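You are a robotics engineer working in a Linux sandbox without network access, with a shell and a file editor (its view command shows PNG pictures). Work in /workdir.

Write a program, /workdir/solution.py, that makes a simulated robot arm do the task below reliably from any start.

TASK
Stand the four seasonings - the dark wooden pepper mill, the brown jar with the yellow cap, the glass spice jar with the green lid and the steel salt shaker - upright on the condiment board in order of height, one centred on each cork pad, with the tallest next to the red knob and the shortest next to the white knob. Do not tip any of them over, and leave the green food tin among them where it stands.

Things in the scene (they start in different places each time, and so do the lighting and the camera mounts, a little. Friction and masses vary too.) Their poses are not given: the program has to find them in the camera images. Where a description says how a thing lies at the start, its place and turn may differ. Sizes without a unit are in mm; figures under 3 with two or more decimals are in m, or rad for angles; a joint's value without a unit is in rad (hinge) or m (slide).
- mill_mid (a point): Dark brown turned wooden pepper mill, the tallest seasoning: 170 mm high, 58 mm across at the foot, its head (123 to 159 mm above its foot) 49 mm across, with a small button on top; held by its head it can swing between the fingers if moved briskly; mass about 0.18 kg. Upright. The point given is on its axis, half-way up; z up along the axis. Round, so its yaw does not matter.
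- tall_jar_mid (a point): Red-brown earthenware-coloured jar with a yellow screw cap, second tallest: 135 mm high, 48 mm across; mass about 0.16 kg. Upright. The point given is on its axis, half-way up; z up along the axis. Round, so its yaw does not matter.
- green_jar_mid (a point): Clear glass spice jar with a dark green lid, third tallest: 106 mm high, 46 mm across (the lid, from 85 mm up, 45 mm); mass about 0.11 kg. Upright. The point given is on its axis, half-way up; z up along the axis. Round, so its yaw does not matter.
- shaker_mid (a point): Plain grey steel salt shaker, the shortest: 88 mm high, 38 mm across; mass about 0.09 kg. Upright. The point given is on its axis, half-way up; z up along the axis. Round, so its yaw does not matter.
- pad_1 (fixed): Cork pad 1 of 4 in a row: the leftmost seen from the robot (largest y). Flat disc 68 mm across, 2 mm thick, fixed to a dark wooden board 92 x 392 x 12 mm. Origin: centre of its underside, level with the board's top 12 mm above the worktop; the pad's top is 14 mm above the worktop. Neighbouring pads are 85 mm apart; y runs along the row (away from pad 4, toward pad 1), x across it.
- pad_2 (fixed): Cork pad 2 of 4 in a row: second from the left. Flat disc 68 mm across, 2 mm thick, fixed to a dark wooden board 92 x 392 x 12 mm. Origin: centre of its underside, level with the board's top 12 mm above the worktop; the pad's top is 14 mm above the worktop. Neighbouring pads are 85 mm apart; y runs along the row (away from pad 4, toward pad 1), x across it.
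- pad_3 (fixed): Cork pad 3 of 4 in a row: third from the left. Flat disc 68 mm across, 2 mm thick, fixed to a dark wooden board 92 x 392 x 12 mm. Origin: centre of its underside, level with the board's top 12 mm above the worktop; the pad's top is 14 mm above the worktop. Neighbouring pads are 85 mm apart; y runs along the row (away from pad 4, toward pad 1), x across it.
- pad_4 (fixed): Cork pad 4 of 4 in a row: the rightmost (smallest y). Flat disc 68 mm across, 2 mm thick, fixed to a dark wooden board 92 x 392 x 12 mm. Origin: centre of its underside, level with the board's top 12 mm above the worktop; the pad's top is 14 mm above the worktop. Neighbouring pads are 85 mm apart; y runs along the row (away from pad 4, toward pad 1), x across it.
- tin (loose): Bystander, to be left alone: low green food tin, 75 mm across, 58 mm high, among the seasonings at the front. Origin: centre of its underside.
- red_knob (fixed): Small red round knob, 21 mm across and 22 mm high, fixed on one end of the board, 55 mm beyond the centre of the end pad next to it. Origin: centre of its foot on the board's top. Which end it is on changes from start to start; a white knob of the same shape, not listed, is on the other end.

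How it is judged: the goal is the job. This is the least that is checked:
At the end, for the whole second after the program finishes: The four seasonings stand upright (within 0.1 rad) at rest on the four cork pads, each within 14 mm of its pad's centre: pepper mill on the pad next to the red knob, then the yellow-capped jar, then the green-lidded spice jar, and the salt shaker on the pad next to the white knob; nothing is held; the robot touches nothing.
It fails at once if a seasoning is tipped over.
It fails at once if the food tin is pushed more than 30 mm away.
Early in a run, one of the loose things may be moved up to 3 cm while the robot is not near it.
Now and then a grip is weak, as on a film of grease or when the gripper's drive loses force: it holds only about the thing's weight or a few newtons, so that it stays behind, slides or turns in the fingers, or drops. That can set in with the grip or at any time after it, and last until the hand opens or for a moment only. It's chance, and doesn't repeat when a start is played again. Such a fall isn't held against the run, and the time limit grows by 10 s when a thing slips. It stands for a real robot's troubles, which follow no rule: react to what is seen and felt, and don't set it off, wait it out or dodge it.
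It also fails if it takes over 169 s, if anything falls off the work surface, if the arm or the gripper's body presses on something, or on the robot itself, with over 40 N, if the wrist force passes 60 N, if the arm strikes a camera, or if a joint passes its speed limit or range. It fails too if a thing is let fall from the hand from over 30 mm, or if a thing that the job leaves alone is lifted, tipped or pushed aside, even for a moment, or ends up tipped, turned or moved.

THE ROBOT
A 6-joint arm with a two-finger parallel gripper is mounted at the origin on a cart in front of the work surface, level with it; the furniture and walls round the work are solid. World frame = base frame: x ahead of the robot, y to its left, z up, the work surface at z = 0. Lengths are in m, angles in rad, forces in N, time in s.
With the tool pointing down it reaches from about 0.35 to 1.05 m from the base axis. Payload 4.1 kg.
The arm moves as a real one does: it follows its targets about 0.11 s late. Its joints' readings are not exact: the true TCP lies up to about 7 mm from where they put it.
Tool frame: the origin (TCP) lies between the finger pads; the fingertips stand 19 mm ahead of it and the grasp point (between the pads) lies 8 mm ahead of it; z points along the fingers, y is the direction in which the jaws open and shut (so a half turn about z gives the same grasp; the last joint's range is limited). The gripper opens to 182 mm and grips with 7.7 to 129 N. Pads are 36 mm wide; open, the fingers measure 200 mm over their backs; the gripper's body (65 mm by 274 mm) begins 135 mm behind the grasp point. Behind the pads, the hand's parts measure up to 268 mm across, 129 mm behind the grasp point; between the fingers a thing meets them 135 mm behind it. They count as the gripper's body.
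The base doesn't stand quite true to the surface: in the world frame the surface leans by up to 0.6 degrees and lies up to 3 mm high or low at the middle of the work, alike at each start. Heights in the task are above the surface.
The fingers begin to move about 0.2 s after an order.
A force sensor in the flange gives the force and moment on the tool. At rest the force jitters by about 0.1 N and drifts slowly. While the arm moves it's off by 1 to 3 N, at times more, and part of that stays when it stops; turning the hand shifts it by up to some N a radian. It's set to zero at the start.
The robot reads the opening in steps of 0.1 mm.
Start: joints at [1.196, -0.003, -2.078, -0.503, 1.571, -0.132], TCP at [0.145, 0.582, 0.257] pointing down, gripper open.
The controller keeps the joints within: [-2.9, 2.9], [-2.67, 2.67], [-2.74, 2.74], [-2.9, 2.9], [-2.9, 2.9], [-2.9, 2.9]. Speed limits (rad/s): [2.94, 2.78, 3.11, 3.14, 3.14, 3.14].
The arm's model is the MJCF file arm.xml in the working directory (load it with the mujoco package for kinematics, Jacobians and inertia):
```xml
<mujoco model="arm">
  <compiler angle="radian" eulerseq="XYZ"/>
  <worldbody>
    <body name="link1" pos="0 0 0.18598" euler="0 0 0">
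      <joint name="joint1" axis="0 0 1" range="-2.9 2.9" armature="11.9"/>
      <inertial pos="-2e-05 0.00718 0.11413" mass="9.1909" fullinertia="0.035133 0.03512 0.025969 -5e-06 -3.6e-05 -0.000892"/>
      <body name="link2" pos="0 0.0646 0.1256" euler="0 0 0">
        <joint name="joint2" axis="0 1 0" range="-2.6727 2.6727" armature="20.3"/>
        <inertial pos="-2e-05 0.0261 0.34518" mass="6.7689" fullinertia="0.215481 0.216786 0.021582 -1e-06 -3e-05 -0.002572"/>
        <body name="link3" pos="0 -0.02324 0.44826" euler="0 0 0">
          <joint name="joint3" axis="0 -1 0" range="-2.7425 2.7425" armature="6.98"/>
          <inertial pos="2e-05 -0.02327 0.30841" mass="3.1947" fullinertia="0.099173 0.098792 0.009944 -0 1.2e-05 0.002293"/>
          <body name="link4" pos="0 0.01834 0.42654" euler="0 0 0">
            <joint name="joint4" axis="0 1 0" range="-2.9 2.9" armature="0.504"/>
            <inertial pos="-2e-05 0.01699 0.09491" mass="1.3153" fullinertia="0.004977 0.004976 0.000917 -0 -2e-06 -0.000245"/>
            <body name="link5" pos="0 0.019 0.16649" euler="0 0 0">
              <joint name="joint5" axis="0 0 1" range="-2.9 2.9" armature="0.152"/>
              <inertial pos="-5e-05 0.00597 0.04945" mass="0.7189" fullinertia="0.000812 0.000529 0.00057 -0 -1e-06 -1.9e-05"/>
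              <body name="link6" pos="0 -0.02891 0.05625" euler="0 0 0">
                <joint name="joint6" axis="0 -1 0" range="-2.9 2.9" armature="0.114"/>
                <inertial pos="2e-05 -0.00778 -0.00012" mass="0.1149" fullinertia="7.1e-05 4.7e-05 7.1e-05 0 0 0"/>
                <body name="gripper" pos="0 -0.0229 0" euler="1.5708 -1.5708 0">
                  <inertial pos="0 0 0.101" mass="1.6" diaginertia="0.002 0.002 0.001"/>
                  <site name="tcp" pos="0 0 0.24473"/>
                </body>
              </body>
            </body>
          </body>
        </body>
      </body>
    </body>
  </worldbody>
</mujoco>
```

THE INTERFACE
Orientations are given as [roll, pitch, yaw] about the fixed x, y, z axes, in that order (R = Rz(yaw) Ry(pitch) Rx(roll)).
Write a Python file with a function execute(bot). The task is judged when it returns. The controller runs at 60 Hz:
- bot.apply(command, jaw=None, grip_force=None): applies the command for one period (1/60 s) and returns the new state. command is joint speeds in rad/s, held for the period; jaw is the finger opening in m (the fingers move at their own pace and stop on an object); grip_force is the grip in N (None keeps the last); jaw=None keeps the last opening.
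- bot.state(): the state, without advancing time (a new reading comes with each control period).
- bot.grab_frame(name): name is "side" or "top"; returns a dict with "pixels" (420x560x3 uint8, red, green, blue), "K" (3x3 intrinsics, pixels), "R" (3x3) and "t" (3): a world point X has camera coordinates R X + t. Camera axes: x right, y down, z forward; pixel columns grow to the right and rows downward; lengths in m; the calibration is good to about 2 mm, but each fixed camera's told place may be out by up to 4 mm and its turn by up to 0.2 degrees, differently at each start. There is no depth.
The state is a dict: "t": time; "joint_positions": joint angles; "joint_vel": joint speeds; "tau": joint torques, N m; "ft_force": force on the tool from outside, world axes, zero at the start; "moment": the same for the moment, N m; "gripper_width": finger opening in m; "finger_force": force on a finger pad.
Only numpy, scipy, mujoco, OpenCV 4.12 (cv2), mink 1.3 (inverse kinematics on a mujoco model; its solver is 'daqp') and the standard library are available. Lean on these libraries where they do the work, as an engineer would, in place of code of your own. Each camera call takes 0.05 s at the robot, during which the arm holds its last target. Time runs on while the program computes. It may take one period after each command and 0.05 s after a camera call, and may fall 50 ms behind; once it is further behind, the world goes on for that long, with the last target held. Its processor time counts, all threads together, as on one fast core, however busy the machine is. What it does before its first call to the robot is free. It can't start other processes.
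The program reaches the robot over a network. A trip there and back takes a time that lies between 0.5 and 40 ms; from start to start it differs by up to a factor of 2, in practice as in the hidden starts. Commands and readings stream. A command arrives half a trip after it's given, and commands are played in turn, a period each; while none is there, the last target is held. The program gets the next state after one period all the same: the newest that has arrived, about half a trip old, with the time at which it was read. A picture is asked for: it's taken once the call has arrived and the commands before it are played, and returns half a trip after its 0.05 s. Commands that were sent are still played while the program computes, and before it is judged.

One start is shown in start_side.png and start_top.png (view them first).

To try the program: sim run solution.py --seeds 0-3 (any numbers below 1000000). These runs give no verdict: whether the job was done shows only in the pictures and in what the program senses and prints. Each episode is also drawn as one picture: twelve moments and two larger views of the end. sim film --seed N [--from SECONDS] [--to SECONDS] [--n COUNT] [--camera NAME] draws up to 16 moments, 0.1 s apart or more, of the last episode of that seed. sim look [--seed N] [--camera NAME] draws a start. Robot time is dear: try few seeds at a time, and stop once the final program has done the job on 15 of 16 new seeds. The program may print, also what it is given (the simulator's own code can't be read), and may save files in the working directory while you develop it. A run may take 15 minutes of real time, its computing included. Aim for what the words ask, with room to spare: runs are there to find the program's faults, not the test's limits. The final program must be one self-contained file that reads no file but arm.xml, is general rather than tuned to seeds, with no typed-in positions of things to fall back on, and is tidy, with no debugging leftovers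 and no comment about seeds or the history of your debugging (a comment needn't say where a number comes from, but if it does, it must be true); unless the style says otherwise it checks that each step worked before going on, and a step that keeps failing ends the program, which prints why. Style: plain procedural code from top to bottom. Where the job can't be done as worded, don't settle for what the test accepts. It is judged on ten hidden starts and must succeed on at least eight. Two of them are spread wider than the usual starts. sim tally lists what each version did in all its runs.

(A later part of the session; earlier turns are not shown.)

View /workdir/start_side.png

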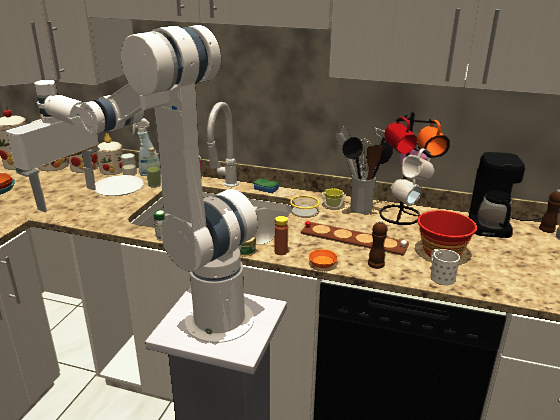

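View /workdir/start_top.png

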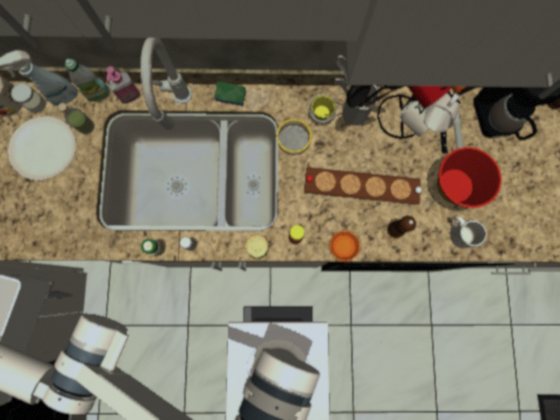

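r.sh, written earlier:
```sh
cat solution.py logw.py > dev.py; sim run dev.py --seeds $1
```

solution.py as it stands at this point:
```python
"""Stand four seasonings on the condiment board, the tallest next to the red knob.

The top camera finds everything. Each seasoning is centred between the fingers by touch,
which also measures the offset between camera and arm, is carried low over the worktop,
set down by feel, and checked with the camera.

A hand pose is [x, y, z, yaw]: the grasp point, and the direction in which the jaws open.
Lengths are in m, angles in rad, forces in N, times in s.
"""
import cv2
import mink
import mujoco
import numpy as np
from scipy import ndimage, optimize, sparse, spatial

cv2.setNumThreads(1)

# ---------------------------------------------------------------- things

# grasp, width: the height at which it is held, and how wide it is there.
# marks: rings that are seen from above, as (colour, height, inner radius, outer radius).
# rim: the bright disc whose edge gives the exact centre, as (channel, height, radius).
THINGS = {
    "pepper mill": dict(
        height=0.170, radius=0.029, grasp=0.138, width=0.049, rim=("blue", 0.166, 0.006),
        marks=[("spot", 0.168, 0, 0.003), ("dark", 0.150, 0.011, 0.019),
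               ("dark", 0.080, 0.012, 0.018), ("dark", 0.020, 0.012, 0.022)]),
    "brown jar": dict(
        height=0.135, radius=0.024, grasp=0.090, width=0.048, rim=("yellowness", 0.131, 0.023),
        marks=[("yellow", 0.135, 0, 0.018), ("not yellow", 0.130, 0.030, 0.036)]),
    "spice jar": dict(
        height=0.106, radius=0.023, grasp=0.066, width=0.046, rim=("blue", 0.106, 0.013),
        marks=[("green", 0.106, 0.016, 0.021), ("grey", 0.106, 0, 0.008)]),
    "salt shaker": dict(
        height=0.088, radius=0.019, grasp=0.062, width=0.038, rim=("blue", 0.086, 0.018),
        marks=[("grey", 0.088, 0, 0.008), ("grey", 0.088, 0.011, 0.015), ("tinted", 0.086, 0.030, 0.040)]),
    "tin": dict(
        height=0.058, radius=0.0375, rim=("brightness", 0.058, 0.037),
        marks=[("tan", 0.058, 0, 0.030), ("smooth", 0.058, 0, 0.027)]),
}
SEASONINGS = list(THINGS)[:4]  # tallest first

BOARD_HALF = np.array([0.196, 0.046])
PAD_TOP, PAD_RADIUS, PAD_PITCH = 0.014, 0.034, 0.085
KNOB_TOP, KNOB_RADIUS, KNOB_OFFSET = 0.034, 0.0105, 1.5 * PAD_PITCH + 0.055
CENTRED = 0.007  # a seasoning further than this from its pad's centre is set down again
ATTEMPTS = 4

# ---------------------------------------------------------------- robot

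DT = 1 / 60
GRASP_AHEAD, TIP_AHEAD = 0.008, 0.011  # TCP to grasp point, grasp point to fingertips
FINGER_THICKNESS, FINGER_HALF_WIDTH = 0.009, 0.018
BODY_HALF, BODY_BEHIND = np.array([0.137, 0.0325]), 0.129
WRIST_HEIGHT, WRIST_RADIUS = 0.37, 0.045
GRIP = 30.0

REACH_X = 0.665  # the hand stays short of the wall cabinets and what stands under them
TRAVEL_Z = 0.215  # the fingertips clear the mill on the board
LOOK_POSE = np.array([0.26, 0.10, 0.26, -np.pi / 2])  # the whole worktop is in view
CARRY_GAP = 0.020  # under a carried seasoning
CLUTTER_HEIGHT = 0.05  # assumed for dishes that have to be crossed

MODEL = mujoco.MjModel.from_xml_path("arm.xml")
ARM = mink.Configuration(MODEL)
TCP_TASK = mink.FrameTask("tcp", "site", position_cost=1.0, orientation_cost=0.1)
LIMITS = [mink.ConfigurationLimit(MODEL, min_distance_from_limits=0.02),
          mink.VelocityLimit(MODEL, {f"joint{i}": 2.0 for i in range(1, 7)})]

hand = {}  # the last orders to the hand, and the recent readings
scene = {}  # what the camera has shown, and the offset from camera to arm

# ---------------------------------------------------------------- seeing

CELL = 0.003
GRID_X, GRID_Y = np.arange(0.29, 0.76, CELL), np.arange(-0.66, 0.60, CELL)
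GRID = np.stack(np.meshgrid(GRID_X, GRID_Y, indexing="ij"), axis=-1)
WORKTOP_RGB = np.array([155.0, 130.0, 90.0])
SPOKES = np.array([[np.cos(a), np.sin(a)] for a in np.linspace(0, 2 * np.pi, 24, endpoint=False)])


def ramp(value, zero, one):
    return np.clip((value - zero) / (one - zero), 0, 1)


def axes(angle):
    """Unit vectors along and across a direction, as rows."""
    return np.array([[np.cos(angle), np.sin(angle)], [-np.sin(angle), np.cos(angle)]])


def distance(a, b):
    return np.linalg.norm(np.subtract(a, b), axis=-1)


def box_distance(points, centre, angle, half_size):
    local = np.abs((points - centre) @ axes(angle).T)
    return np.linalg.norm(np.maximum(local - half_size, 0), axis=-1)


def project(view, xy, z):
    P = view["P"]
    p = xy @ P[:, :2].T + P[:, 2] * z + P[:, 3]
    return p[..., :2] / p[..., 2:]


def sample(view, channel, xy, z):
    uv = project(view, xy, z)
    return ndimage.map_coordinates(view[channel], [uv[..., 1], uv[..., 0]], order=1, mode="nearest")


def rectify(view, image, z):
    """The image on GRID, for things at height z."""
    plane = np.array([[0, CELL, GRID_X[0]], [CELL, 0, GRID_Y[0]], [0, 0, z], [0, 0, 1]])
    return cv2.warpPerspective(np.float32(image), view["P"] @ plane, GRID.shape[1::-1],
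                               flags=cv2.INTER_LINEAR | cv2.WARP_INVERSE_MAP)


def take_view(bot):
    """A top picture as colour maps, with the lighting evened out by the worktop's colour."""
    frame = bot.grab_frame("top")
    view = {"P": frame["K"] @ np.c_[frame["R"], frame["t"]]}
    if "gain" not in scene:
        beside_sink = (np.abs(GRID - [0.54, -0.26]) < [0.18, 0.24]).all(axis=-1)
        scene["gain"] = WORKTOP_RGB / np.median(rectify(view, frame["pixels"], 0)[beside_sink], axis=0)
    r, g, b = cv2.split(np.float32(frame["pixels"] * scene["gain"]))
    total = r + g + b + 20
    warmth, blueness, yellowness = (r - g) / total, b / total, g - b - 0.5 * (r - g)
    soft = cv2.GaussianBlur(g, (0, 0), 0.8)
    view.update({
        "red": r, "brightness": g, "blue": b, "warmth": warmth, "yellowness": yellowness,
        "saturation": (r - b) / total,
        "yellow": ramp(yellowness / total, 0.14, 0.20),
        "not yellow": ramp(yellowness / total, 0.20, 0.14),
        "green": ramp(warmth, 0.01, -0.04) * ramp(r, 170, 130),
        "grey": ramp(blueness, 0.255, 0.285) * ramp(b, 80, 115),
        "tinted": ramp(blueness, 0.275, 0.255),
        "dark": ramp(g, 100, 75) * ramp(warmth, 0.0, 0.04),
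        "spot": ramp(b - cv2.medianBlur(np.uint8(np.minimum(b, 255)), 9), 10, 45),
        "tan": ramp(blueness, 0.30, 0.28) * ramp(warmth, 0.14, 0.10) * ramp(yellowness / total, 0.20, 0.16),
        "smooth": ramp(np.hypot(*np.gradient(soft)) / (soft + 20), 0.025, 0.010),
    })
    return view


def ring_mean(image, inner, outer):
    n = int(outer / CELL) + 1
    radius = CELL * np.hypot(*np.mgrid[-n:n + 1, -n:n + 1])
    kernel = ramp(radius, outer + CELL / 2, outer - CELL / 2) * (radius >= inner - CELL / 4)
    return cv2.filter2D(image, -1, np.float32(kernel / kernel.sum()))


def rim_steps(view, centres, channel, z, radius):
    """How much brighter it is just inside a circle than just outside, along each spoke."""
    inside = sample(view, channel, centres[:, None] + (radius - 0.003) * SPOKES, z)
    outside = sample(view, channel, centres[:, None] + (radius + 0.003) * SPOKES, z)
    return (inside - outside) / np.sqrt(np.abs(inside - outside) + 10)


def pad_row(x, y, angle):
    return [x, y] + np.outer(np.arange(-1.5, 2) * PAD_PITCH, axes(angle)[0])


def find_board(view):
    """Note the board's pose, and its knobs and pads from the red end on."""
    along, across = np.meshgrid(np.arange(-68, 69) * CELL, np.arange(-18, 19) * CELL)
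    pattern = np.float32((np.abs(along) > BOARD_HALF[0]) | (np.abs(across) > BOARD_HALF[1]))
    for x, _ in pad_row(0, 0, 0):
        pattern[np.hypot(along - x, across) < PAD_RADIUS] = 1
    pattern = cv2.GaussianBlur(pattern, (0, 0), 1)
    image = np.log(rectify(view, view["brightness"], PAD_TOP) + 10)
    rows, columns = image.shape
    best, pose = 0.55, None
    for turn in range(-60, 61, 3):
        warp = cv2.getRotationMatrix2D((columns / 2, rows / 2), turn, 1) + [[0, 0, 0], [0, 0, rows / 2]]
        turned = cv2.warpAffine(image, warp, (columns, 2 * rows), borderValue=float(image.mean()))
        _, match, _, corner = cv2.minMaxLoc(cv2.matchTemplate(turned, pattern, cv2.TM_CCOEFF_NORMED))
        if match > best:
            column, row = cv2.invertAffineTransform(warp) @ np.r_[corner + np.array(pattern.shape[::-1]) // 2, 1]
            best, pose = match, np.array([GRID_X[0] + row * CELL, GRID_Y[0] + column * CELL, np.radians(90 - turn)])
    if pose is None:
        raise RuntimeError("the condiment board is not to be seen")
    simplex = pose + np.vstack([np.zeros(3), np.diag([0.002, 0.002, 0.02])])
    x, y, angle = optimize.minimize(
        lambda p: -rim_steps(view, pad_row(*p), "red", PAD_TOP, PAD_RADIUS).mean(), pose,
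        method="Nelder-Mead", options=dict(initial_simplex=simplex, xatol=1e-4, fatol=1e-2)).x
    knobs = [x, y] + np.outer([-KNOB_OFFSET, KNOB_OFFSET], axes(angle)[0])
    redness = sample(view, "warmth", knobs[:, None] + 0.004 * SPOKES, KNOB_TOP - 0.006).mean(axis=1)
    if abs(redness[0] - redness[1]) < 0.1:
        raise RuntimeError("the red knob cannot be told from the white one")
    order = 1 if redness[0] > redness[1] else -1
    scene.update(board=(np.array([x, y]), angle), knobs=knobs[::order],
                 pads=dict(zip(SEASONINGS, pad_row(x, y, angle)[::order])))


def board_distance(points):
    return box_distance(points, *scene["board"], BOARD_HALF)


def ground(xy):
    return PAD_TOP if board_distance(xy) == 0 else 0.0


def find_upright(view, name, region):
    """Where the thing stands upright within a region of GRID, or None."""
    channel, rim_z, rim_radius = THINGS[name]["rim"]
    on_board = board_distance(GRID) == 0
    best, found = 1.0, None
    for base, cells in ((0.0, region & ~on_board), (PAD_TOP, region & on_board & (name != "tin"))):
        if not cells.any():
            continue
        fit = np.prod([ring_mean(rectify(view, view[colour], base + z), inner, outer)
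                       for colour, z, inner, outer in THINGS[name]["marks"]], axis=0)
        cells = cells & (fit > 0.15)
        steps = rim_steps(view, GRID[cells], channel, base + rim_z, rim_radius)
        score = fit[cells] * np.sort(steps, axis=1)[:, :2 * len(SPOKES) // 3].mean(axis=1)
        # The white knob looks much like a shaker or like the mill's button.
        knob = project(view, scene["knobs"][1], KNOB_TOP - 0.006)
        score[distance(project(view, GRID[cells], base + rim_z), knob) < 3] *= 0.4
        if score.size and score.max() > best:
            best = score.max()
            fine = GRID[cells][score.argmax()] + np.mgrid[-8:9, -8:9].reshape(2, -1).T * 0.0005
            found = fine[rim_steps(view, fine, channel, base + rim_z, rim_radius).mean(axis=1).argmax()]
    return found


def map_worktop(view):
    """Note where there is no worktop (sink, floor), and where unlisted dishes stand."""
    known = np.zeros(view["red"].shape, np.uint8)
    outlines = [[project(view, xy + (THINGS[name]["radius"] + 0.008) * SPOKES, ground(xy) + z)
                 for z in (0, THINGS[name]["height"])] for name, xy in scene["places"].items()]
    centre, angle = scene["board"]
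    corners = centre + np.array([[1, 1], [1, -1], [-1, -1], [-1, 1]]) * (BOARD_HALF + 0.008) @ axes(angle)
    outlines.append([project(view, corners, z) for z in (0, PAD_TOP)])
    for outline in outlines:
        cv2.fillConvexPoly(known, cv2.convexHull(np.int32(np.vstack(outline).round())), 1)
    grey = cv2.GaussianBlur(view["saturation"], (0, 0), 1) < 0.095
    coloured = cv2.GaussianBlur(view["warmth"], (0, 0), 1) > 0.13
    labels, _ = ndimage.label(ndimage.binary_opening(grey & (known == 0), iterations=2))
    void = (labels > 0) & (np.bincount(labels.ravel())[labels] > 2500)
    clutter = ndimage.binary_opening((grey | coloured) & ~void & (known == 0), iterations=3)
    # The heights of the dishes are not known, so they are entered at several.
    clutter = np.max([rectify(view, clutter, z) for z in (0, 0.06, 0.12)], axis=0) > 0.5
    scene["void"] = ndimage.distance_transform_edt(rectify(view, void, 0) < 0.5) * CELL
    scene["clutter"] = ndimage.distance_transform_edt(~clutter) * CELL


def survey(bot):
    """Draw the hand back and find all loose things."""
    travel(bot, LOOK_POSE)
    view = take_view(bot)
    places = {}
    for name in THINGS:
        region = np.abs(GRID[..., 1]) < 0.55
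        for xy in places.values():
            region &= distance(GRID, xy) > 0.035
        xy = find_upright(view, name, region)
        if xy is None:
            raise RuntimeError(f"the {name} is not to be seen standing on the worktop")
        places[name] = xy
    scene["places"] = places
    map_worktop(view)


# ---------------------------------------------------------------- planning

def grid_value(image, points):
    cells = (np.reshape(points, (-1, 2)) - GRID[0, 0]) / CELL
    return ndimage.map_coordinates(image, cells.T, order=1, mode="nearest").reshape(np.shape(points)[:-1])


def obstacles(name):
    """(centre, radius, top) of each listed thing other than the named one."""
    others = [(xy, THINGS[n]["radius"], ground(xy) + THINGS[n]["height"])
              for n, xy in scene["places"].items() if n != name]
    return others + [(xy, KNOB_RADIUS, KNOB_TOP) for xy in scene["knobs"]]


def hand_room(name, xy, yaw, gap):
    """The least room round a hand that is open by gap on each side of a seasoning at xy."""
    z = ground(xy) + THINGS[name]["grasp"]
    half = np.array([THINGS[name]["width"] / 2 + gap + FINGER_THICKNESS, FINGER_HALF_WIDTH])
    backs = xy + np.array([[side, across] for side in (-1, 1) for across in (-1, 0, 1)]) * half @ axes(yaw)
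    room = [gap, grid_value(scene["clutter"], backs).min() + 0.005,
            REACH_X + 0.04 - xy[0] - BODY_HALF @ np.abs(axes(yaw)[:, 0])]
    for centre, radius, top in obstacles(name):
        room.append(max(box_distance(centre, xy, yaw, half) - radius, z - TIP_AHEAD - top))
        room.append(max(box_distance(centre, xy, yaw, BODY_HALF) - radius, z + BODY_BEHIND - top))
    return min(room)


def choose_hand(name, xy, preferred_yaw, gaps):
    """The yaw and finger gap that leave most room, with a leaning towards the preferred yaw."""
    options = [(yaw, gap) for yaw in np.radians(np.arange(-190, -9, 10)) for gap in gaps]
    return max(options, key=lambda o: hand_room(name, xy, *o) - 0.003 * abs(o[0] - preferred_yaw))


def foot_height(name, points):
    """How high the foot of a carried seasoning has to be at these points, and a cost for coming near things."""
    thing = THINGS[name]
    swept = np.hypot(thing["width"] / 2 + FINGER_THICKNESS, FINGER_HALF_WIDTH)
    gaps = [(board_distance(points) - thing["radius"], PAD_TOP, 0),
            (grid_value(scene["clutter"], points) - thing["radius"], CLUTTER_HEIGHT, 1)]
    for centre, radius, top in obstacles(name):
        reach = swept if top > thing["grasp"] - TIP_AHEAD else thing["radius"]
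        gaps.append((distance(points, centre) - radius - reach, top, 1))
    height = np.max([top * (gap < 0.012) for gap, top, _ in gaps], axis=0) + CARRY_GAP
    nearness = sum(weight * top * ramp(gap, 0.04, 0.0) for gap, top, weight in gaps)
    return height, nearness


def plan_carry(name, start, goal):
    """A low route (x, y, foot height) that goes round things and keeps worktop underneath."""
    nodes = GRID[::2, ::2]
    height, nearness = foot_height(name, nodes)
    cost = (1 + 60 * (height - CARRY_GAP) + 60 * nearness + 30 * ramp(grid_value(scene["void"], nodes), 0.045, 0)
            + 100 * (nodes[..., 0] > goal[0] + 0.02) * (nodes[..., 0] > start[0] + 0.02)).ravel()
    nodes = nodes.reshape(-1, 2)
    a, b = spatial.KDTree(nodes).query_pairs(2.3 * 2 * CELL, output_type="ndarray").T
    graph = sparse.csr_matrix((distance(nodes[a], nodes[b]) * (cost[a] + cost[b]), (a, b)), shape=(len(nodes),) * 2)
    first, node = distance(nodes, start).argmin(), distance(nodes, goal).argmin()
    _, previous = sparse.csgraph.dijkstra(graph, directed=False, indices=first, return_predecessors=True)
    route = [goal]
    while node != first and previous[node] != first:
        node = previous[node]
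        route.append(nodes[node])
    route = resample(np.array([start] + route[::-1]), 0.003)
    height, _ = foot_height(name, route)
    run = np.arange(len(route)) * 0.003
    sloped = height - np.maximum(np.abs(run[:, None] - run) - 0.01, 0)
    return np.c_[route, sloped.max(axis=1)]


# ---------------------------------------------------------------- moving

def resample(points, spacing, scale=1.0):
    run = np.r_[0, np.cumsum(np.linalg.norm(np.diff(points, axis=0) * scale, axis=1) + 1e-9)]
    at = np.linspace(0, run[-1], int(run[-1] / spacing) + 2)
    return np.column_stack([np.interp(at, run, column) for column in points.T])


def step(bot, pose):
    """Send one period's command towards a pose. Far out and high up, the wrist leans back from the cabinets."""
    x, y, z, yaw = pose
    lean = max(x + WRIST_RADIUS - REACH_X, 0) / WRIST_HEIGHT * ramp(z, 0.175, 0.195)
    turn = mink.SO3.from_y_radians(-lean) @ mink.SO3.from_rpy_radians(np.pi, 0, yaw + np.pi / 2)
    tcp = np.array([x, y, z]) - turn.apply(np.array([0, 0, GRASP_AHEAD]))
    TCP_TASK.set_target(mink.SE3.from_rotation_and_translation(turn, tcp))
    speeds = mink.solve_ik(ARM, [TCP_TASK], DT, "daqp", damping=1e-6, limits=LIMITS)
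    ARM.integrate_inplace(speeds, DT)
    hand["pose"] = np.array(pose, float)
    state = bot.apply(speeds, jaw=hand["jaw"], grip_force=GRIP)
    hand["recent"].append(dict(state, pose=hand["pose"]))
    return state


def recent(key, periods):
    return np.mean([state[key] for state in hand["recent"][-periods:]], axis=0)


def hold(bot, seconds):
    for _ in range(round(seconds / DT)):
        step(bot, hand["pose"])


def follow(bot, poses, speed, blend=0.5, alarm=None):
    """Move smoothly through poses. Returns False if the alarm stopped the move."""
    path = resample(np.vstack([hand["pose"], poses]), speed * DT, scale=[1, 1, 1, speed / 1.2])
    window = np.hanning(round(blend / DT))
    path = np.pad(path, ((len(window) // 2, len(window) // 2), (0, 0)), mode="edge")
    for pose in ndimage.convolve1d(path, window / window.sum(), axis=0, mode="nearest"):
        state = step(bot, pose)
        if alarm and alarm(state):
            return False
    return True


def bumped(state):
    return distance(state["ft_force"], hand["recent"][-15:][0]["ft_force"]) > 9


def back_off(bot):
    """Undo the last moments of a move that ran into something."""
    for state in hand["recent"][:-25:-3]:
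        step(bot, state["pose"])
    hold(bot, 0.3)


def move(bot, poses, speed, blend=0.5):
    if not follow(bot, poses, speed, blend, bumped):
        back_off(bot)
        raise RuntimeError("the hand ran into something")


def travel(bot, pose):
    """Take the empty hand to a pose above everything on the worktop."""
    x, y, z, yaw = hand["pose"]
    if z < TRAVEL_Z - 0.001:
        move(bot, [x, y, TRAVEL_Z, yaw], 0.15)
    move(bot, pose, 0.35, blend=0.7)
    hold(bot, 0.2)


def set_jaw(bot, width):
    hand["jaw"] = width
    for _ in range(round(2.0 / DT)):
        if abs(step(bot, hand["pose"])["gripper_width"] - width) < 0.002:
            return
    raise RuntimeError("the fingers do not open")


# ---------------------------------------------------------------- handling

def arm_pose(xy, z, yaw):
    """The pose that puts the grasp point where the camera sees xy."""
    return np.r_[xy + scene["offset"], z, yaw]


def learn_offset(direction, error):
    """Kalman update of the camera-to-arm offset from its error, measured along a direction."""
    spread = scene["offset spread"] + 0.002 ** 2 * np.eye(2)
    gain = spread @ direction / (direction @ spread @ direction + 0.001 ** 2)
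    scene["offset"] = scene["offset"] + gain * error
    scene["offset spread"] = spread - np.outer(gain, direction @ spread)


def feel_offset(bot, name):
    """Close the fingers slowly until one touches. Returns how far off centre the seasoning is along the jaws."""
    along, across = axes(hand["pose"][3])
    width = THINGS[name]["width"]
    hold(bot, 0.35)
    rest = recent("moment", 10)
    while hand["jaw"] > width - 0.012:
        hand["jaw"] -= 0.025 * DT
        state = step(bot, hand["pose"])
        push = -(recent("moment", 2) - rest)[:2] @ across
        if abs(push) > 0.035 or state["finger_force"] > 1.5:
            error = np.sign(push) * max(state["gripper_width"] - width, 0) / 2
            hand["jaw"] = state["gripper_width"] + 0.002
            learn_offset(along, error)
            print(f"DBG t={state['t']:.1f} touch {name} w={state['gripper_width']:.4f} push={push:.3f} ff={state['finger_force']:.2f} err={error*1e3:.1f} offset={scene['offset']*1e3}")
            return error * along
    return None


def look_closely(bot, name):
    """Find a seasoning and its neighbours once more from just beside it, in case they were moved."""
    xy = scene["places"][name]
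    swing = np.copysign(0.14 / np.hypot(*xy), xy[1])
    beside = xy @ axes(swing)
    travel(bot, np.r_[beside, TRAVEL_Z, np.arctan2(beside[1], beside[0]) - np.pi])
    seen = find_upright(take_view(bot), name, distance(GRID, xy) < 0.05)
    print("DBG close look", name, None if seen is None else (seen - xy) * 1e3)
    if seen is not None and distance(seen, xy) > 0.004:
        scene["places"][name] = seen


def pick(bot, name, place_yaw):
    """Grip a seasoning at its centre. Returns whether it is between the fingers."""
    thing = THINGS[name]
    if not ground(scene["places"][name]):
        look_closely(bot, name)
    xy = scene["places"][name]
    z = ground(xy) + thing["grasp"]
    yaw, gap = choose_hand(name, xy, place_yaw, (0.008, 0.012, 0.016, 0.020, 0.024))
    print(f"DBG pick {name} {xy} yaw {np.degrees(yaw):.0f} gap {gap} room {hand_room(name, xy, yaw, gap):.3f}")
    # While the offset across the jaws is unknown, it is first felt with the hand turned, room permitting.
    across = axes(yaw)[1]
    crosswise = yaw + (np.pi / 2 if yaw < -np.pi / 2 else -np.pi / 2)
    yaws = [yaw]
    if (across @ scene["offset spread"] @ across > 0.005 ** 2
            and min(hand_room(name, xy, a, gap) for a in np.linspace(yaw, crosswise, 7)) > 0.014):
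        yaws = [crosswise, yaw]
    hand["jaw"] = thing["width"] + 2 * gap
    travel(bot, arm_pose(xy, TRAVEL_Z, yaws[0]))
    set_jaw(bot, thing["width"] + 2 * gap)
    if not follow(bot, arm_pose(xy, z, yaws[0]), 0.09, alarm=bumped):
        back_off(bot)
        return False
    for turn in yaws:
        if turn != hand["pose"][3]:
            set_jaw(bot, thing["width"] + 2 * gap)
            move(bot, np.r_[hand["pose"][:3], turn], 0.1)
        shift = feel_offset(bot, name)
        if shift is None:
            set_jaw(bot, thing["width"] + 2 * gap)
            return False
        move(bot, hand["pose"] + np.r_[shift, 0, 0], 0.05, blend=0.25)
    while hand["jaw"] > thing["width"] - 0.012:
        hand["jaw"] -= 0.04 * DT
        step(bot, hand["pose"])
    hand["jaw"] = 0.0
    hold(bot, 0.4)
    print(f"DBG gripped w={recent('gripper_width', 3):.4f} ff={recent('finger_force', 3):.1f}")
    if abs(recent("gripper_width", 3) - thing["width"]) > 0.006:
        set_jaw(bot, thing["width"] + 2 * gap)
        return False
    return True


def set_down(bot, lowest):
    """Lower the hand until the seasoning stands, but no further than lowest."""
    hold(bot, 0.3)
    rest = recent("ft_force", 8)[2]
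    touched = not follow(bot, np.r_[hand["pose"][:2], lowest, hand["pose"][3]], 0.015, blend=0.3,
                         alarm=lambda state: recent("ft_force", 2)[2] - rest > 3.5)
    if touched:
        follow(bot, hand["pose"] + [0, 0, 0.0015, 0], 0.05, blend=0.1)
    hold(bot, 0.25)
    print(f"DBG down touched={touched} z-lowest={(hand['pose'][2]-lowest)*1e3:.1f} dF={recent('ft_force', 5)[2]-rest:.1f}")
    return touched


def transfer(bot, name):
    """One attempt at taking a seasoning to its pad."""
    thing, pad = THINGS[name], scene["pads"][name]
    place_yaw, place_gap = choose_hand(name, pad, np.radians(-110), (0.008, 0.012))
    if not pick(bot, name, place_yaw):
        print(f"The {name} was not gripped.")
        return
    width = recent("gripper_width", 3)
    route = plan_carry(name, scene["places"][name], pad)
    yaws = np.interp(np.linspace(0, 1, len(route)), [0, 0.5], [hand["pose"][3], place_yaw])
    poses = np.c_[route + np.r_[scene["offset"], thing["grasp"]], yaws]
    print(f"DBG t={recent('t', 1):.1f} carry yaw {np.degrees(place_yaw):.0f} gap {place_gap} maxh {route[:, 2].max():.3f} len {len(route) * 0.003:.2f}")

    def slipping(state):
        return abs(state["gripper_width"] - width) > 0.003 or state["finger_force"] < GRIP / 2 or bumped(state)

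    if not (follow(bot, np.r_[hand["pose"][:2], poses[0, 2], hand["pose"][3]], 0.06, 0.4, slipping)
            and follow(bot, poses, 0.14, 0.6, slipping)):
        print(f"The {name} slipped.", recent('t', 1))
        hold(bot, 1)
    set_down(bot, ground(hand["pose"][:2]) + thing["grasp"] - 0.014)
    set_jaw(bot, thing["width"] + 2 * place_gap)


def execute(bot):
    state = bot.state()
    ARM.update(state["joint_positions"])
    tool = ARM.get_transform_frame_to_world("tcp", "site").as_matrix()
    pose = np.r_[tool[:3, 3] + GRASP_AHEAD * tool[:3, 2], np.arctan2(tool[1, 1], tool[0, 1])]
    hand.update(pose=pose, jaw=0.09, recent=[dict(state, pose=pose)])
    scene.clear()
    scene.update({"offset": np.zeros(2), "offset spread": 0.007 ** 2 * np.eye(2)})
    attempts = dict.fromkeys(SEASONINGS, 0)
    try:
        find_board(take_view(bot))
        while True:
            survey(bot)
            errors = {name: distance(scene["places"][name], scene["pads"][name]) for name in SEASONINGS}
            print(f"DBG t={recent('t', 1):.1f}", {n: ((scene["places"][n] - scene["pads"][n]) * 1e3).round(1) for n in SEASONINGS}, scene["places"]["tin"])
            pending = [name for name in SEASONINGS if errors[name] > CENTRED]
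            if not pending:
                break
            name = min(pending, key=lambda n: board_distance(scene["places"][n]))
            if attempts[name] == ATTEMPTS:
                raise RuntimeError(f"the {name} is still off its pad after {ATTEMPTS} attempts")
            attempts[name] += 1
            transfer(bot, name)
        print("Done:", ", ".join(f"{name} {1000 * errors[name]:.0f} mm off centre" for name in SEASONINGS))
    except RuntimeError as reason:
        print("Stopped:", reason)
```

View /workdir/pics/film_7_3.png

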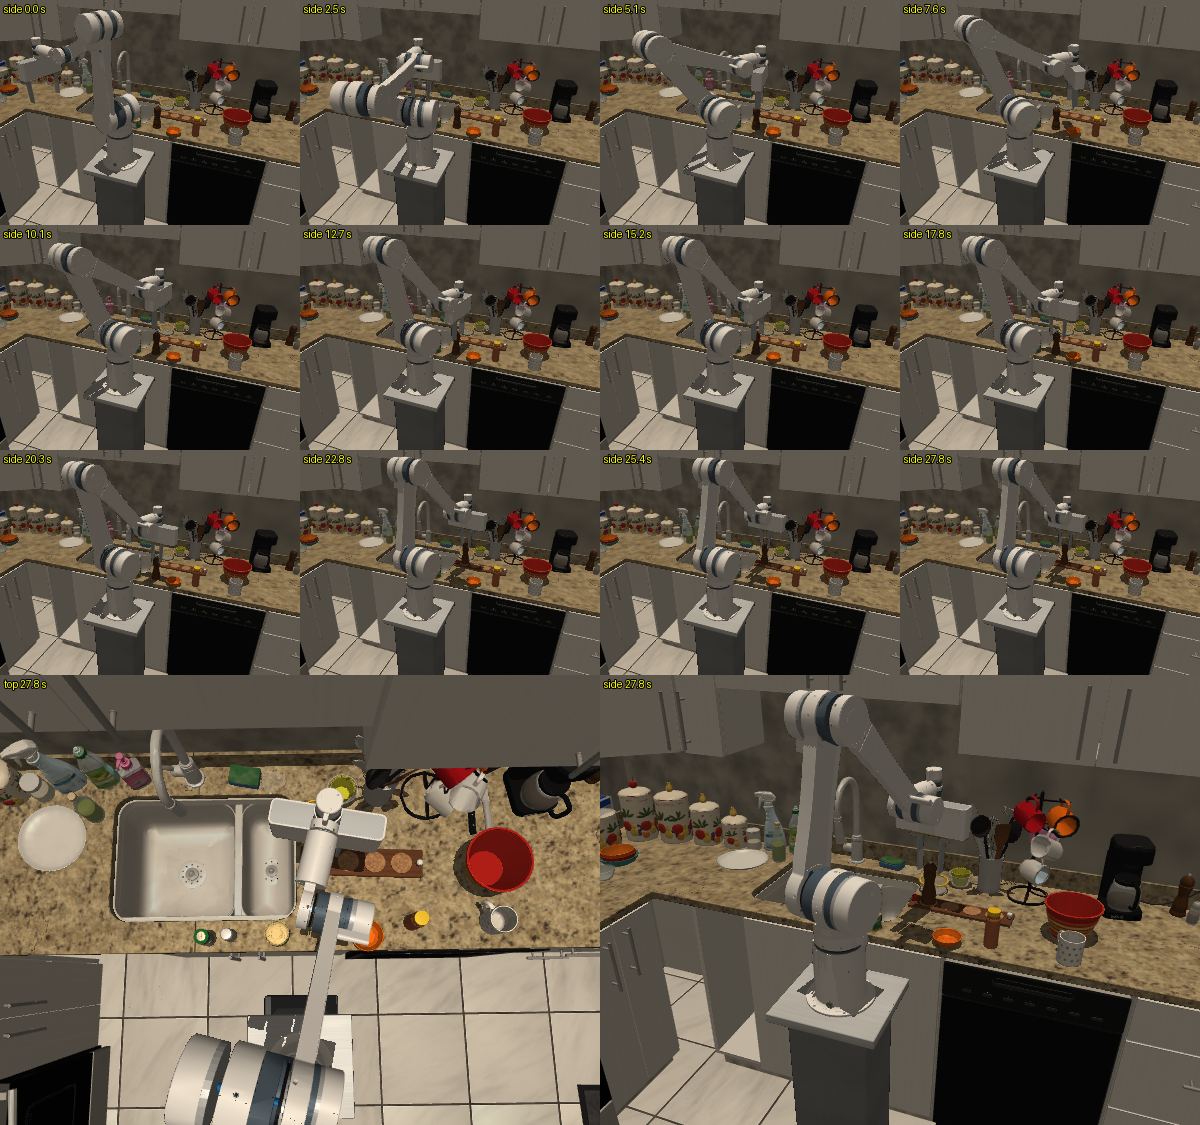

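```bash
cd /workdir; python - <<'E'
s=open('solution.py').read()
s=s.replace('''        follow(bot, hand["pose"] + [0, 0, 0.0015, 0], 0.05, blend=0.1)
''','''        for rise in [0.0007] * 3 + [0.0001] * 40:
            step(bot, hand["pose"] + [0, 0, rise, 0])
            if rise < 0.0005 and recent("ft_force", 2)[2] - rest < 5:
                break
''')
s=s.replace('''    crosswise = yaw + (np.pi / 2 if yaw < -np.pi / 2 else -np.pi / 2)
''','''    crosswise = yaw + (np.pi / 2 if yaw < np.arctan2(xy[1], xy[0]) - 2.6 else -np.pi / 2)
''')
s=s.replace('speed / 1.2])','speed / 1.5])')
s=s.replace('''    set_jaw(bot, thing["width"] + 2 * place_gap)
''','''    set_jaw(bot, thing["width"] + 2 * place_gap)
    hold(bot, 0.25)
''')
open('solution.py','w').write(s)
E
sh r.sh 2-5
```

```text
seed 2: ran (151.47 s, 2.41 s of it while the program computed)
  peaks (forces smoothed over 0.04 s; joint_speed as a share of its limit): {'wrist_N': 27.98, 'joint_speed': 0.52}
  printed:
    DBG t=2.8 {'pepper mill': array([-182.3,  113.5]), 'brown jar': array([-159.4,  579. ]), 'spice jar': array([-128. ,  784.4]), 'salt shaker': array([-116.6,   41.3])} [0.399  0.0375]
    DBG close look salt shaker [0. 0.]
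    DBG pick salt shaker [ 0.398 -0.402] yaw -110 gap 0.024 room 0.024
    DBG t=13.1 touch salt shaker w=0.0449 push=0.061 ff=0.08 err=3.5 offset=[-3.1948157   1.16281782]
    DBG t=17.7 touch salt shaker w=0.0433 push=-0.055 ff=0.15 err=-2.6 offset=[-2.31013932  3.59344619]
    DBG gripped w=0.0372 ff=30.0
    DBG t=18.9 carry yaw -110 gap 0.012 maxh 0.034 len 0.13
    DBG down touched=True z-lowest=16.5 dF=0.0
    DBG t=28.8 {'pepper mill': array([-182.3,  113.5]), 'brown jar': array([-159.4,  579. ]), 'spice jar': array([-128. ,  784.4]), 'salt shaker': array([ 1.9, -0.7])} [0.399  0.0375]
    DBG close look pepper mill [0. 0.]
    DBG pick pepper mill [ 0.419 -0.09 ] yaw -150 gap 0.024 room 0.024
    DBG t=37.6 touch pepper mill w=0.0567 push=0.081 ff=0.24 err=3.9 offset=[-5.70583896  2.78001647]
    DBG gripped w=0.0477 ff=30.0
    DBG t=38.9 carry yaw -110 gap 0.012 maxh 0.034 len 0.23
    The pepper mill slipped. 39.15
    DBG down touched=True z-lowest=16.5 dF=-0.8
    DBG t=45.2 {'pepper mill': array([-183.8,  113.5]), 'brown jar': array([-159.4,  579. ]), 'spice jar': array([-128. ,  784.4]), 'salt shaker': array([ 1.9, -0.7])} [0.399  0.0375]
    DBG close look pepper mill [0. 0.]
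    DBG pick pepper mill [ 0.4175 -0.09  ] yaw -150 gap 0.024 room 0.024
    DBG t=54.4 touch pepper mill w=0.0497 push=0.096 ff=0.25 err=0.3 offset=[-5.95166414  2.65493455]
    DBG gripped w=0.0477 ff=30.0
    DBG t=55.4 carry yaw -110 gap 0.012 maxh 0.034 len 0.23
    DBG down touched=True z-lowest=16.6 dF=0.1
    DBG t=65.4 {'pepper mill': array([-4.3, -1.5]), 'brown jar': array([-159.4,  579. ]), 'spice jar': array([-128. ,  784.4]), 'salt shaker': array([ 1.9, -0.7])} [0.399  0.0375]
    DBG close look brown jar [ 1. -1.]
    DBG pick brown jar [0.413  0.2955] yaw -60 gap 0.024 room 0.024
    DBG t=73.7 touch brown jar w=0.0532 push=0.077 ff=0.21 err=2.6 offset=[-4.7163328   0.52986364]
    DBG gripped w=0.0475 ff=30.0
    DBG t=74.9 carry yaw -60 gap 0.012 maxh 0.078 len 0.69
    DBG down touched=True z-lowest=12.3 dF=0.4
    DBG t=88.9 {'pepper mill': array([-4.3, -1.5]), 'brown jar': array([-6.4, -6.5]), 'spice jar': array([-128. ,  784.4]), 'salt shaker': array([ 1.9, -0.7])} [0.399  0.0375]
    DBG pick brown jar [ 0.566 -0.29 ] yaw -50 gap 0.024 room 0.024
    DBG t=96.3 touch brown jar w=0.0524 push=-0.075 ff=0.15 err=-2.2 offset=[-6.06802163  1.76710718]
    DBG gripped w=0.0472 ff=30.0
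    DBG t=97.5 carry yaw -60 gap 0.012 maxh 0.034 len 0.01
    DBG down touched=True z-lowest=17.0 dF=-0.0
    DBG t=106.0 {'pepper mill': array([-4.3, -1.5]), 'brown jar': array([ 0.6, -0. ]), 'spice jar': array([-128. ,  784.4]), 'salt shaker': array([ 1.9, -0.7])} [0.399  0.0375]
    DBG close look spice jar [0. 0.]
    DBG pick spice jar [0.4155 0.421 ] yaw -110 gap 0.024 room 0.024
    DBG t=114.7 touch spice jar w=0.0562 push=0.061 ff=0.22 err=5.1 offset=[-9.07919323 -2.09210573]
    DBG gripped w=0.0440 ff=30.0
    DBG t=116.1 carry yaw -110 gap 0.012 maxh 0.078 len 0.88
    DBG down touched=True z-lowest=10.3 dF=0.3
    DBG t=131.8 {'pepper mill': array([-4.3, -1.5]), 'brown jar': array([ 0.6, -0. ]), 'spice jar': array([-8.5, -5.6]), 'salt shaker': array([ 1.9, -0.7])} [0.399  0.0375]
    DBG pick spice jar [ 0.535 -0.369] yaw -160 gap 0.024 room 0.024
    DBG t=138.8 touch spice jar w=0.0604 push=-0.056 ff=0.17 err=-7.2 offset=[-2.40370231 -1.67137243]
    DBG gripped w=0.0452 ff=30.0
    DBG t=140.3 carry yaw -110 gap 0.012 maxh 0.034 len 0.01
    DBG down touched=True z-lowest=17.4 dF=-0.2
    DBG t=149.6 {'pepper mill': array([-4.3, -1.5]), 'brown jar': array([ 0.1, -0. ]), 'spice jar': array([-4.5, -5.1]), 'salt shaker': array([ 1.9, -0.7])} [0.399  0.0375]
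    Done: pepper mill 5 mm off centre, brown jar 0 mm off centre, spice jar 7 mm off centre, salt shaker 2 mm off centre
    log data/run_9_2414.pkl
seed 3: ran (97.88 s, 1.74 s of it while the program computed)
  peaks (forces smoothed over 0.04 s; joint_speed as a share of its limit): {'wrist_N': 16.3, 'joint_speed': 0.5}
  printed:
    DBG t=2.8 {'pepper mill': array([-190.5,   -2.9]), 'brown jar': array([-200.5, -192.5]), 'spice jar': array([-236.9,  530.9]), 'salt shaker': array([-226.3,  545.3])} [0.396 0.06 ]
    DBG close look pepper mill [-20.    0.5]
    DBG pick pepper mill [ 0.422 -0.084] yaw -100 gap 0.024 room 0.024
    DBG t=11.3 touch pepper mill w=0.0576 push=0.070 ff=0.21 err=4.3 offset=[-4.15625346  0.73285962]
    DBG t=15.7 touch pepper mill w=0.0600 push=-0.083 ff=0.22 err=-5.5 offset=[-3.21492465  6.07140058]
    DBG gripped w=0.0474 ff=30.0
    DBG t=17.1 carry yaw -100 gap 0.012 maxh 0.034 len 0.22
    DBG down touched=True z-lowest=16.4 dF=0.2
    DBG t=26.8 {'pepper mill': array([-1.5, -0.4]), 'brown jar': array([-200.5, -192.5]), 'spice jar': array([-236.9,  530.9]), 'salt shaker': array([-226.3,  545.8])} [0.396 0.06 ]
    DBG close look brown jar [0. 0.]
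    DBG pick brown jar [ 0.428 -0.359] yaw -90 gap 0.024 room 0.024
    DBG t=37.8 touch brown jar w=0.0529 push=-0.081 ff=0.19 err=-2.4 offset=[-3.48740763  8.1049299 ]
    DBG gripped w=0.0474 ff=30.0
    DBG t=39.0 carry yaw -90 gap 0.012 maxh 0.034 len 0.29
    DBG down touched=True z-lowest=15.0 dF=2.9
    DBG t=48.8 {'pepper mill': array([-1.5, -0.4]), 'brown jar': array([ 1., -1.]), 'spice jar': array([-236.9,  530.9]), 'salt shaker': array([-226.3,  545.3])} [0.396 0.06 ]
    DBG close look salt shaker [0. 0.]
    DBG pick salt shaker [0.394 0.209] yaw -160 gap 0.024 room 0.024
    DBG t=57.0 touch salt shaker w=0.0416 push=0.059 ff=0.08 err=1.8 offset=[-5.17369287  7.88683499]
    DBG gripped w=0.0374 ff=30.0
    DBG t=58.1 carry yaw -100 gap 0.012 maxh 0.078 len 0.63
    DBG down touched=True z-lowest=11.7 dF=-0.2
    DBG t=72.3 {'pepper mill': array([-1.5, -0.4]), 'brown jar': array([ 1. , -0.5]), 'spice jar': array([-236.9,  530.9]), 'salt shaker': array([-2.3, -1.7])} [0.396 0.06 ]
    DBG close look spice jar [0. 0.]
    DBG pick spice jar [0.3875 0.2795] yaw -100 gap 0.024 room 0.024
    DBG t=80.9 touch spice jar w=0.0541 push=0.053 ff=0.23 err=4.1 offset=[-4.91516465  4.16478818]
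    DBG gripped w=0.0453 ff=30.0
    DBG t=82.2 carry yaw -100 gap 0.012 maxh 0.078 len 0.65
    DBG down touched=True z-lowest=11.7 dF=0.2
    DBG t=96.1 {'pepper mill': array([-1.5, -0.4]), 'brown jar': array([ 1. , -0.5]), 'spice jar': array([-2.9, -5.1]), 'salt shaker': array([-2.3, -1.7])} [0.396 0.06 ]
    Done: pepper mill 2 mm off centre, brown jar 1 mm off centre, spice jar 6 mm off centre, salt shaker 3 mm off centre
    log data/run_7_2415.pkl
seed 4: ran (173.86 s, 2.86 s of it while the program computed)
  peaks (forces smoothed over 0.04 s; joint_speed as a share of its limit): {'wrist_N': 29.84, 'joint_speed': 0.52}
  printed:
    DBG t=2.8 {'pepper mill': array([-119.3, -124.8]), 'brown jar': array([-192.2,  447. ]), 'spice jar': array([-195.6,  482.2]), 'salt shaker': array([-180.,   52.])} [0.39   0.0655]
    DBG close look pepper mill [-9. 16.]
    DBG pick pepper mill [ 0.4535 -0.462 ] yaw -70 gap 0.024 room 0.024
    DBG t=11.9 touch pepper mill w=0.0646 push=-0.075 ff=0.23 err=-7.8 offset=[7.21231488 2.62506794]
    DBG t=16.8 touch pepper mill w=0.0484 push=0.067 ff=0.32 err=0.0 offset=[7.21231488 2.62506794]
    DBG gripped w=0.0470 ff=30.0
    DBG t=17.8 carry yaw -110 gap 0.012 maxh 0.034 len 0.21
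    DBG down touched=True z-lowest=18.4 dF=6.6
    DBG t=27.8 {'pepper mill': array([0.2, 0.7]), 'brown jar': array([-192.2,  447. ]), 'spice jar': array([-195.6,  482.2]), 'salt shaker': array([-179.5,   52. ])} [0.39   0.0655]
    DBG close look salt shaker [-0.5  0. ]
    DBG pick salt shaker [ 0.4215 -0.047 ] yaw -110 gap 0.024 room 0.024
    DBG t=38.0 touch salt shaker w=0.0416 push=0.047 ff=0.15 err=1.8 offset=[6.24110259 1.31392916]
    DBG gripped w=0.0374 ff=30.0
    DBG t=39.1 carry yaw -110 gap 0.012 maxh 0.034 len 0.20
    DBG down touched=True z-lowest=14.9 dF=-0.4
    DBG t=48.9 {'pepper mill': array([0.2, 0.7]), 'brown jar': array([-192.2,  447. ]), 'spice jar': array([-195.6,  482.2]), 'salt shaker': array([-1.5, -1. ])} [0.3895 0.0655]
    DBG close look brown jar [0. 0.]
    DBG pick brown jar [0.396  0.1785] yaw -140 gap 0.024 room 0.024
    DBG t=56.3 touch brown jar w=0.0603 push=0.067 ff=0.24 err=6.1 offset=[ 0.74539673 -0.43399372]
    DBG gripped w=0.0475 ff=30.0
    DBG t=57.7 carry yaw -100 gap 0.012 maxh 0.078 len 0.53
    The brown jar slipped. 57.975
    DBG down touched=True z-lowest=13.6 dF=0.7
    DBG t=64.1 {'pepper mill': array([0.2, 0.7]), 'brown jar': array([-190.2,  447. ]), 'spice jar': array([-195.6,  482.2]), 'salt shaker': array([-1.5, -1. ])} [0.39   0.0655]
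    DBG close look brown jar [0.  0.5]
    DBG pick brown jar [0.398  0.1785] yaw -140 gap 0.024 room 0.024
    DBG t=71.9 touch brown jar w=0.0495 push=0.105 ff=0.24 err=0.8 offset=[ 0.22729703 -0.80773317]
    DBG gripped w=0.0475 ff=30.0
    DBG t=73.0 carry yaw -100 gap 0.012 maxh 0.078 len 0.53
    DBG down touched=True z-lowest=13.4 dF=0.1
    DBG t=86.2 {'pepper mill': array([0.2, 0.7]), 'brown jar': array([-9.2, -5.5]), 'spice jar': array([-195.6,  482.2]), 'salt shaker': array([-1.5, -1. ])} [0.39   0.0655]
    DBG pick brown jar [ 0.579 -0.274] yaw -90 gap 0.008 room 0.008
    DBG t=92.0 touch brown jar w=0.0579 push=-0.040 ff=0.13 err=-4.9 offset=[-1.9873839   3.72273073]
    DBG gripped w=0.0472 ff=29.9
    DBG t=93.4 carry yaw -100 gap 0.012 maxh 0.204 len 0.01
    DBG down touched=True z-lowest=17.3 dF=-0.2
    DBG t=116.0 {'pepper mill': array([0.2, 0.7]), 'brown jar': array([-2.7, -0. ]), 'spice jar': array([-195.6,  482.2]), 'salt shaker': array([-1.5, -1. ])} [0.39   0.0655]
    DBG close look spice jar [0. 0.]
    DBG pick spice jar [0.399  0.2985] yaw -110 gap 0.024 room 0.024
    DBG t=124.6 touch spice jar w=0.0529 push=0.047 ff=0.16 err=3.4 offset=[-3.80268813  1.3065475 ]
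    DBG gripped w=0.0442 ff=4.3
    DBG t=125.8 carry yaw -110 gap 0.012 maxh 0.078 len 0.59
    The spice jar slipped. 125.8583
    DBG down touched=False z-lowest=0.0 dF=0.4
    DBG t=132.6 {'pepper mill': array([0.2, 0.7]), 'brown jar': array([-2.7, -0. ]), 'spice jar': array([-195.6,  482.2]), 'salt shaker': array([-1.5, -1. ])} [0.39   0.0655]
    DBG close look spice jar [0. 0.]
    DBG pick spice jar [0.399  0.2985] yaw -110 gap 0.024 room 0.024
    DBG t=141.5 touch spice jar w=0.0454 push=0.039 ff=0.19 err=0.0 offset=[-3.80268813  1.3065475 ]
    DBG gripped w=0.0440 ff=30.0
    DBG t=142.5 carry yaw -110 gap 0.012 maxh 0.078 len 0.59
    DBG down touched=True z-lowest=12.0 dF=-1.1
    DBG t=155.7 {'pepper mill': array([0.2, 0.7]), 'brown jar': array([-2.7,  0.5]), 'spice jar': array([-6.6, -4.8]), 'salt shaker': array([-1.5, -1. ])} [0.39   0.0655]
    DBG pick spice jar [ 0.588  -0.1885] yaw -90 gap 0.012 room 0.012
    DBG t=162.1 touch spice jar w=0.0539 push=-0.091 ff=0.26 err=-3.9 offset=[-6.08538626  4.7149837 ]
    DBG gripped w=0.0453 ff=30.0
    DBG t=163.3 carry yaw -110 gap 0.012 maxh 0.034 len 0.01
    DBG down touched=True z-lowest=16.8 dF=0.2
    DBG t=171.9 {'pepper mill': array([0.2, 0.7]), 'brown jar': array([-2.7, -0. ]), 'spice jar': array([-3.6, -2.8]), 'salt shaker': array([-1.5, -1. ])} [0.39   0.0655]
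    Done: pepper mill 1 mm off centre, brown jar 3 mm off centre, spice jar 5 mm off centre, salt shaker 2 mm off centre
    log data/run_10_2419.pkl
seed 5: ran (152.2 s, 2.49 s of it while the program computed)
  peaks (forces smoothed over 0.04 s; joint_speed as a share of its limit): {'wrist_N': 16.1, 'joint_speed': 0.48}
  printed:
    DBG t=2.8 {'pepper mill': array([-160. , -224.2]), 'brown jar': array([-197.6,  498.3]), 'spice jar': array([-188.2,  243.7]), 'salt shaker': array([-213.3,  755.7])} [0.388  0.0655]
    DBG close look pepper mill [0. 0.]
    DBG pick pepper mill [ 0.4495 -0.36  ] yaw -110 gap 0.024 room 0.024
    DBG t=12.3 touch pepper mill w=0.0493 push=0.069 ff=0.18 err=0.1 offset=[-0.12912073  0.0469961 ]
    DBG t=16.8 touch pepper mill w=0.0580 push=-0.050 ff=0.17 err=-4.5 offset=[1.38074489 4.19531778]
    DBG gripped w=0.0475 ff=30.0
    DBG t=18.1 carry yaw -110 gap 0.012 maxh 0.034 len 0.30
    DBG down touched=True z-lowest=18.4 dF=2.7
    DBG t=28.3 {'pepper mill': array([1.5, 0.3]), 'brown jar': array([-197.6,  498.3]), 'spice jar': array([-188.2,  243.7]), 'salt shaker': array([-213.3,  755.7])} [0.3885 0.0655]
    DBG close look spice jar [0. 0.]
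    DBG pick spice jar [ 0.4155 -0.062 ] yaw -110 gap 0.024 room 0.024
    DBG t=37.3 touch spice jar w=0.0787 push=0.035 ff=0.00 err=16.4 offset=[-3.2794422  -8.60844101]
    DBG gripped w=0.0440 ff=30.0
    DBG t=39.4 carry yaw -110 gap 0.012 maxh 0.034 len 0.33
    DBG down touched=True z-lowest=14.4 dF=0.3
    DBG t=50.7 {'pepper mill': array([1.5, 0.3]), 'brown jar': array([-197.6,  498.3]), 'spice jar': array([ -9.7, -10.8]), 'salt shaker': array([-213.3,  755.7])} [0.3885 0.0655]
    DBG pick spice jar [ 0.594  -0.3165] yaw -110 gap 0.024 room 0.024
    DBG t=57.6 touch spice jar w=0.0721 push=-0.114 ff=0.24 err=-13.0 offset=[0.41360885 1.53813335]
    DBG gripped w=0.0440 ff=30.0
    DBG t=59.5 carry yaw -110 gap 0.012 maxh 0.034 len 0.02
    DBG down touched=True z-lowest=17.3 dF=-0.7
    DBG t=68.3 {'pepper mill': array([1.5, 0.3]), 'brown jar': array([-197.6,  498.3]), 'spice jar': array([-2.2, -4.3]), 'salt shaker': array([-213.3,  755.7])} [0.3885 0.0655]
    DBG close look brown jar [0. 0.]
    DBG pick brown jar [0.409  0.2775] yaw -120 gap 0.024 room 0.024
    DBG t=76.1 touch brown jar w=0.0520 push=0.126 ff=0.30 err=2.0 offset=[-0.99467376  0.43008145]
    DBG gripped w=0.0475 ff=30.0
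    DBG t=77.3 carry yaw -90 gap 0.012 maxh 0.078 len 0.62
    DBG down touched=True z-lowest=12.3 dF=-0.4
    DBG t=90.8 {'pepper mill': array([1.5, 0.3]), 'brown jar': array([-7.1, -5.2]), 'spice jar': array([-2.2, -4.3]), 'salt shaker': array([-213.3,  755.7])} [0.3885 0.0655]
    DBG pick brown jar [ 0.5995 -0.226 ] yaw -90 gap 0.016 room 0.012
    DBG t=97.2 touch brown jar w=0.0585 push=-0.061 ff=0.17 err=-5.2 offset=[-4.57774318  5.11486196]
    DBG gripped w=0.0475 ff=30.0
    DBG t=98.5 carry yaw -90 gap 0.012 maxh 0.034 len 0.01
    DBG down touched=True z-lowest=17.4 dF=-0.2
    DBG t=106.9 {'pepper mill': array([1.5, 0.3]), 'brown jar': array([-4.1,  0.8]), 'spice jar': array([-2.2, -4.3]), 'salt shaker': array([-213.3,  755.7])} [0.3885 0.0655]
    DBG close look salt shaker [0. 0.]
    DBG pick salt shaker [0.3875 0.365 ] yaw -110 gap 0.024 room 0.024
    DBG t=115.6 touch salt shaker w=0.0462 push=0.048 ff=0.10 err=4.1 offset=[-7.5283759   2.46707643]
    DBG gripped w=0.0374 ff=30.0
    DBG t=116.9 carry yaw -110 gap 0.012 maxh 0.078 len 0.87
    DBG down touched=True z-lowest=10.4 dF=-0.3
    DBG t=132.8 {'pepper mill': array([1.5, 0.3]), 'brown jar': array([-4.1,  0.8]), 'spice jar': array([-2.2, -4.3]), 'salt shaker': array([-9.3, -1.8])} [0.3885 0.0655]
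    DBG pick salt shaker [ 0.5915 -0.3925] yaw -100 gap 0.016 room 0.016
    DBG t=140.1 touch salt shaker w=0.0439 push=-0.049 ff=0.17 err=-3.0 offset=[-7.95511813  5.04746888]
    DBG gripped w=0.0372 ff=30.0
    DBG t=141.3 carry yaw -110 gap 0.012 maxh 0.034 len 0.01
    DBG down touched=True z-lowest=17.5 dF=-0.1
    DBG t=150.3 {'pepper mill': array([1.5, 0.3]), 'brown jar': array([-4.1,  0.8]), 'spice jar': array([-2.2, -4.3]), 'salt shaker': array([-1.3, -2.3])} [0.3885 0.0655]
    Done: pepper mill 2 mm off centre, brown jar 4 mm off centre, spice jar 5 mm off centre, salt shaker 3 mm off centre
    log data/run_8_2416.pkl
seed 2 drawn, picture: /workdir/pics/film_11_2.png
seed 3 drawn, picture: /workdir/pics/film_11_3.png
seed 4 drawn, picture: /workdir/pics/film_11_4.png
seed 5 drawn, picture: /workdir/pics/film_11_5.png
4 run
```

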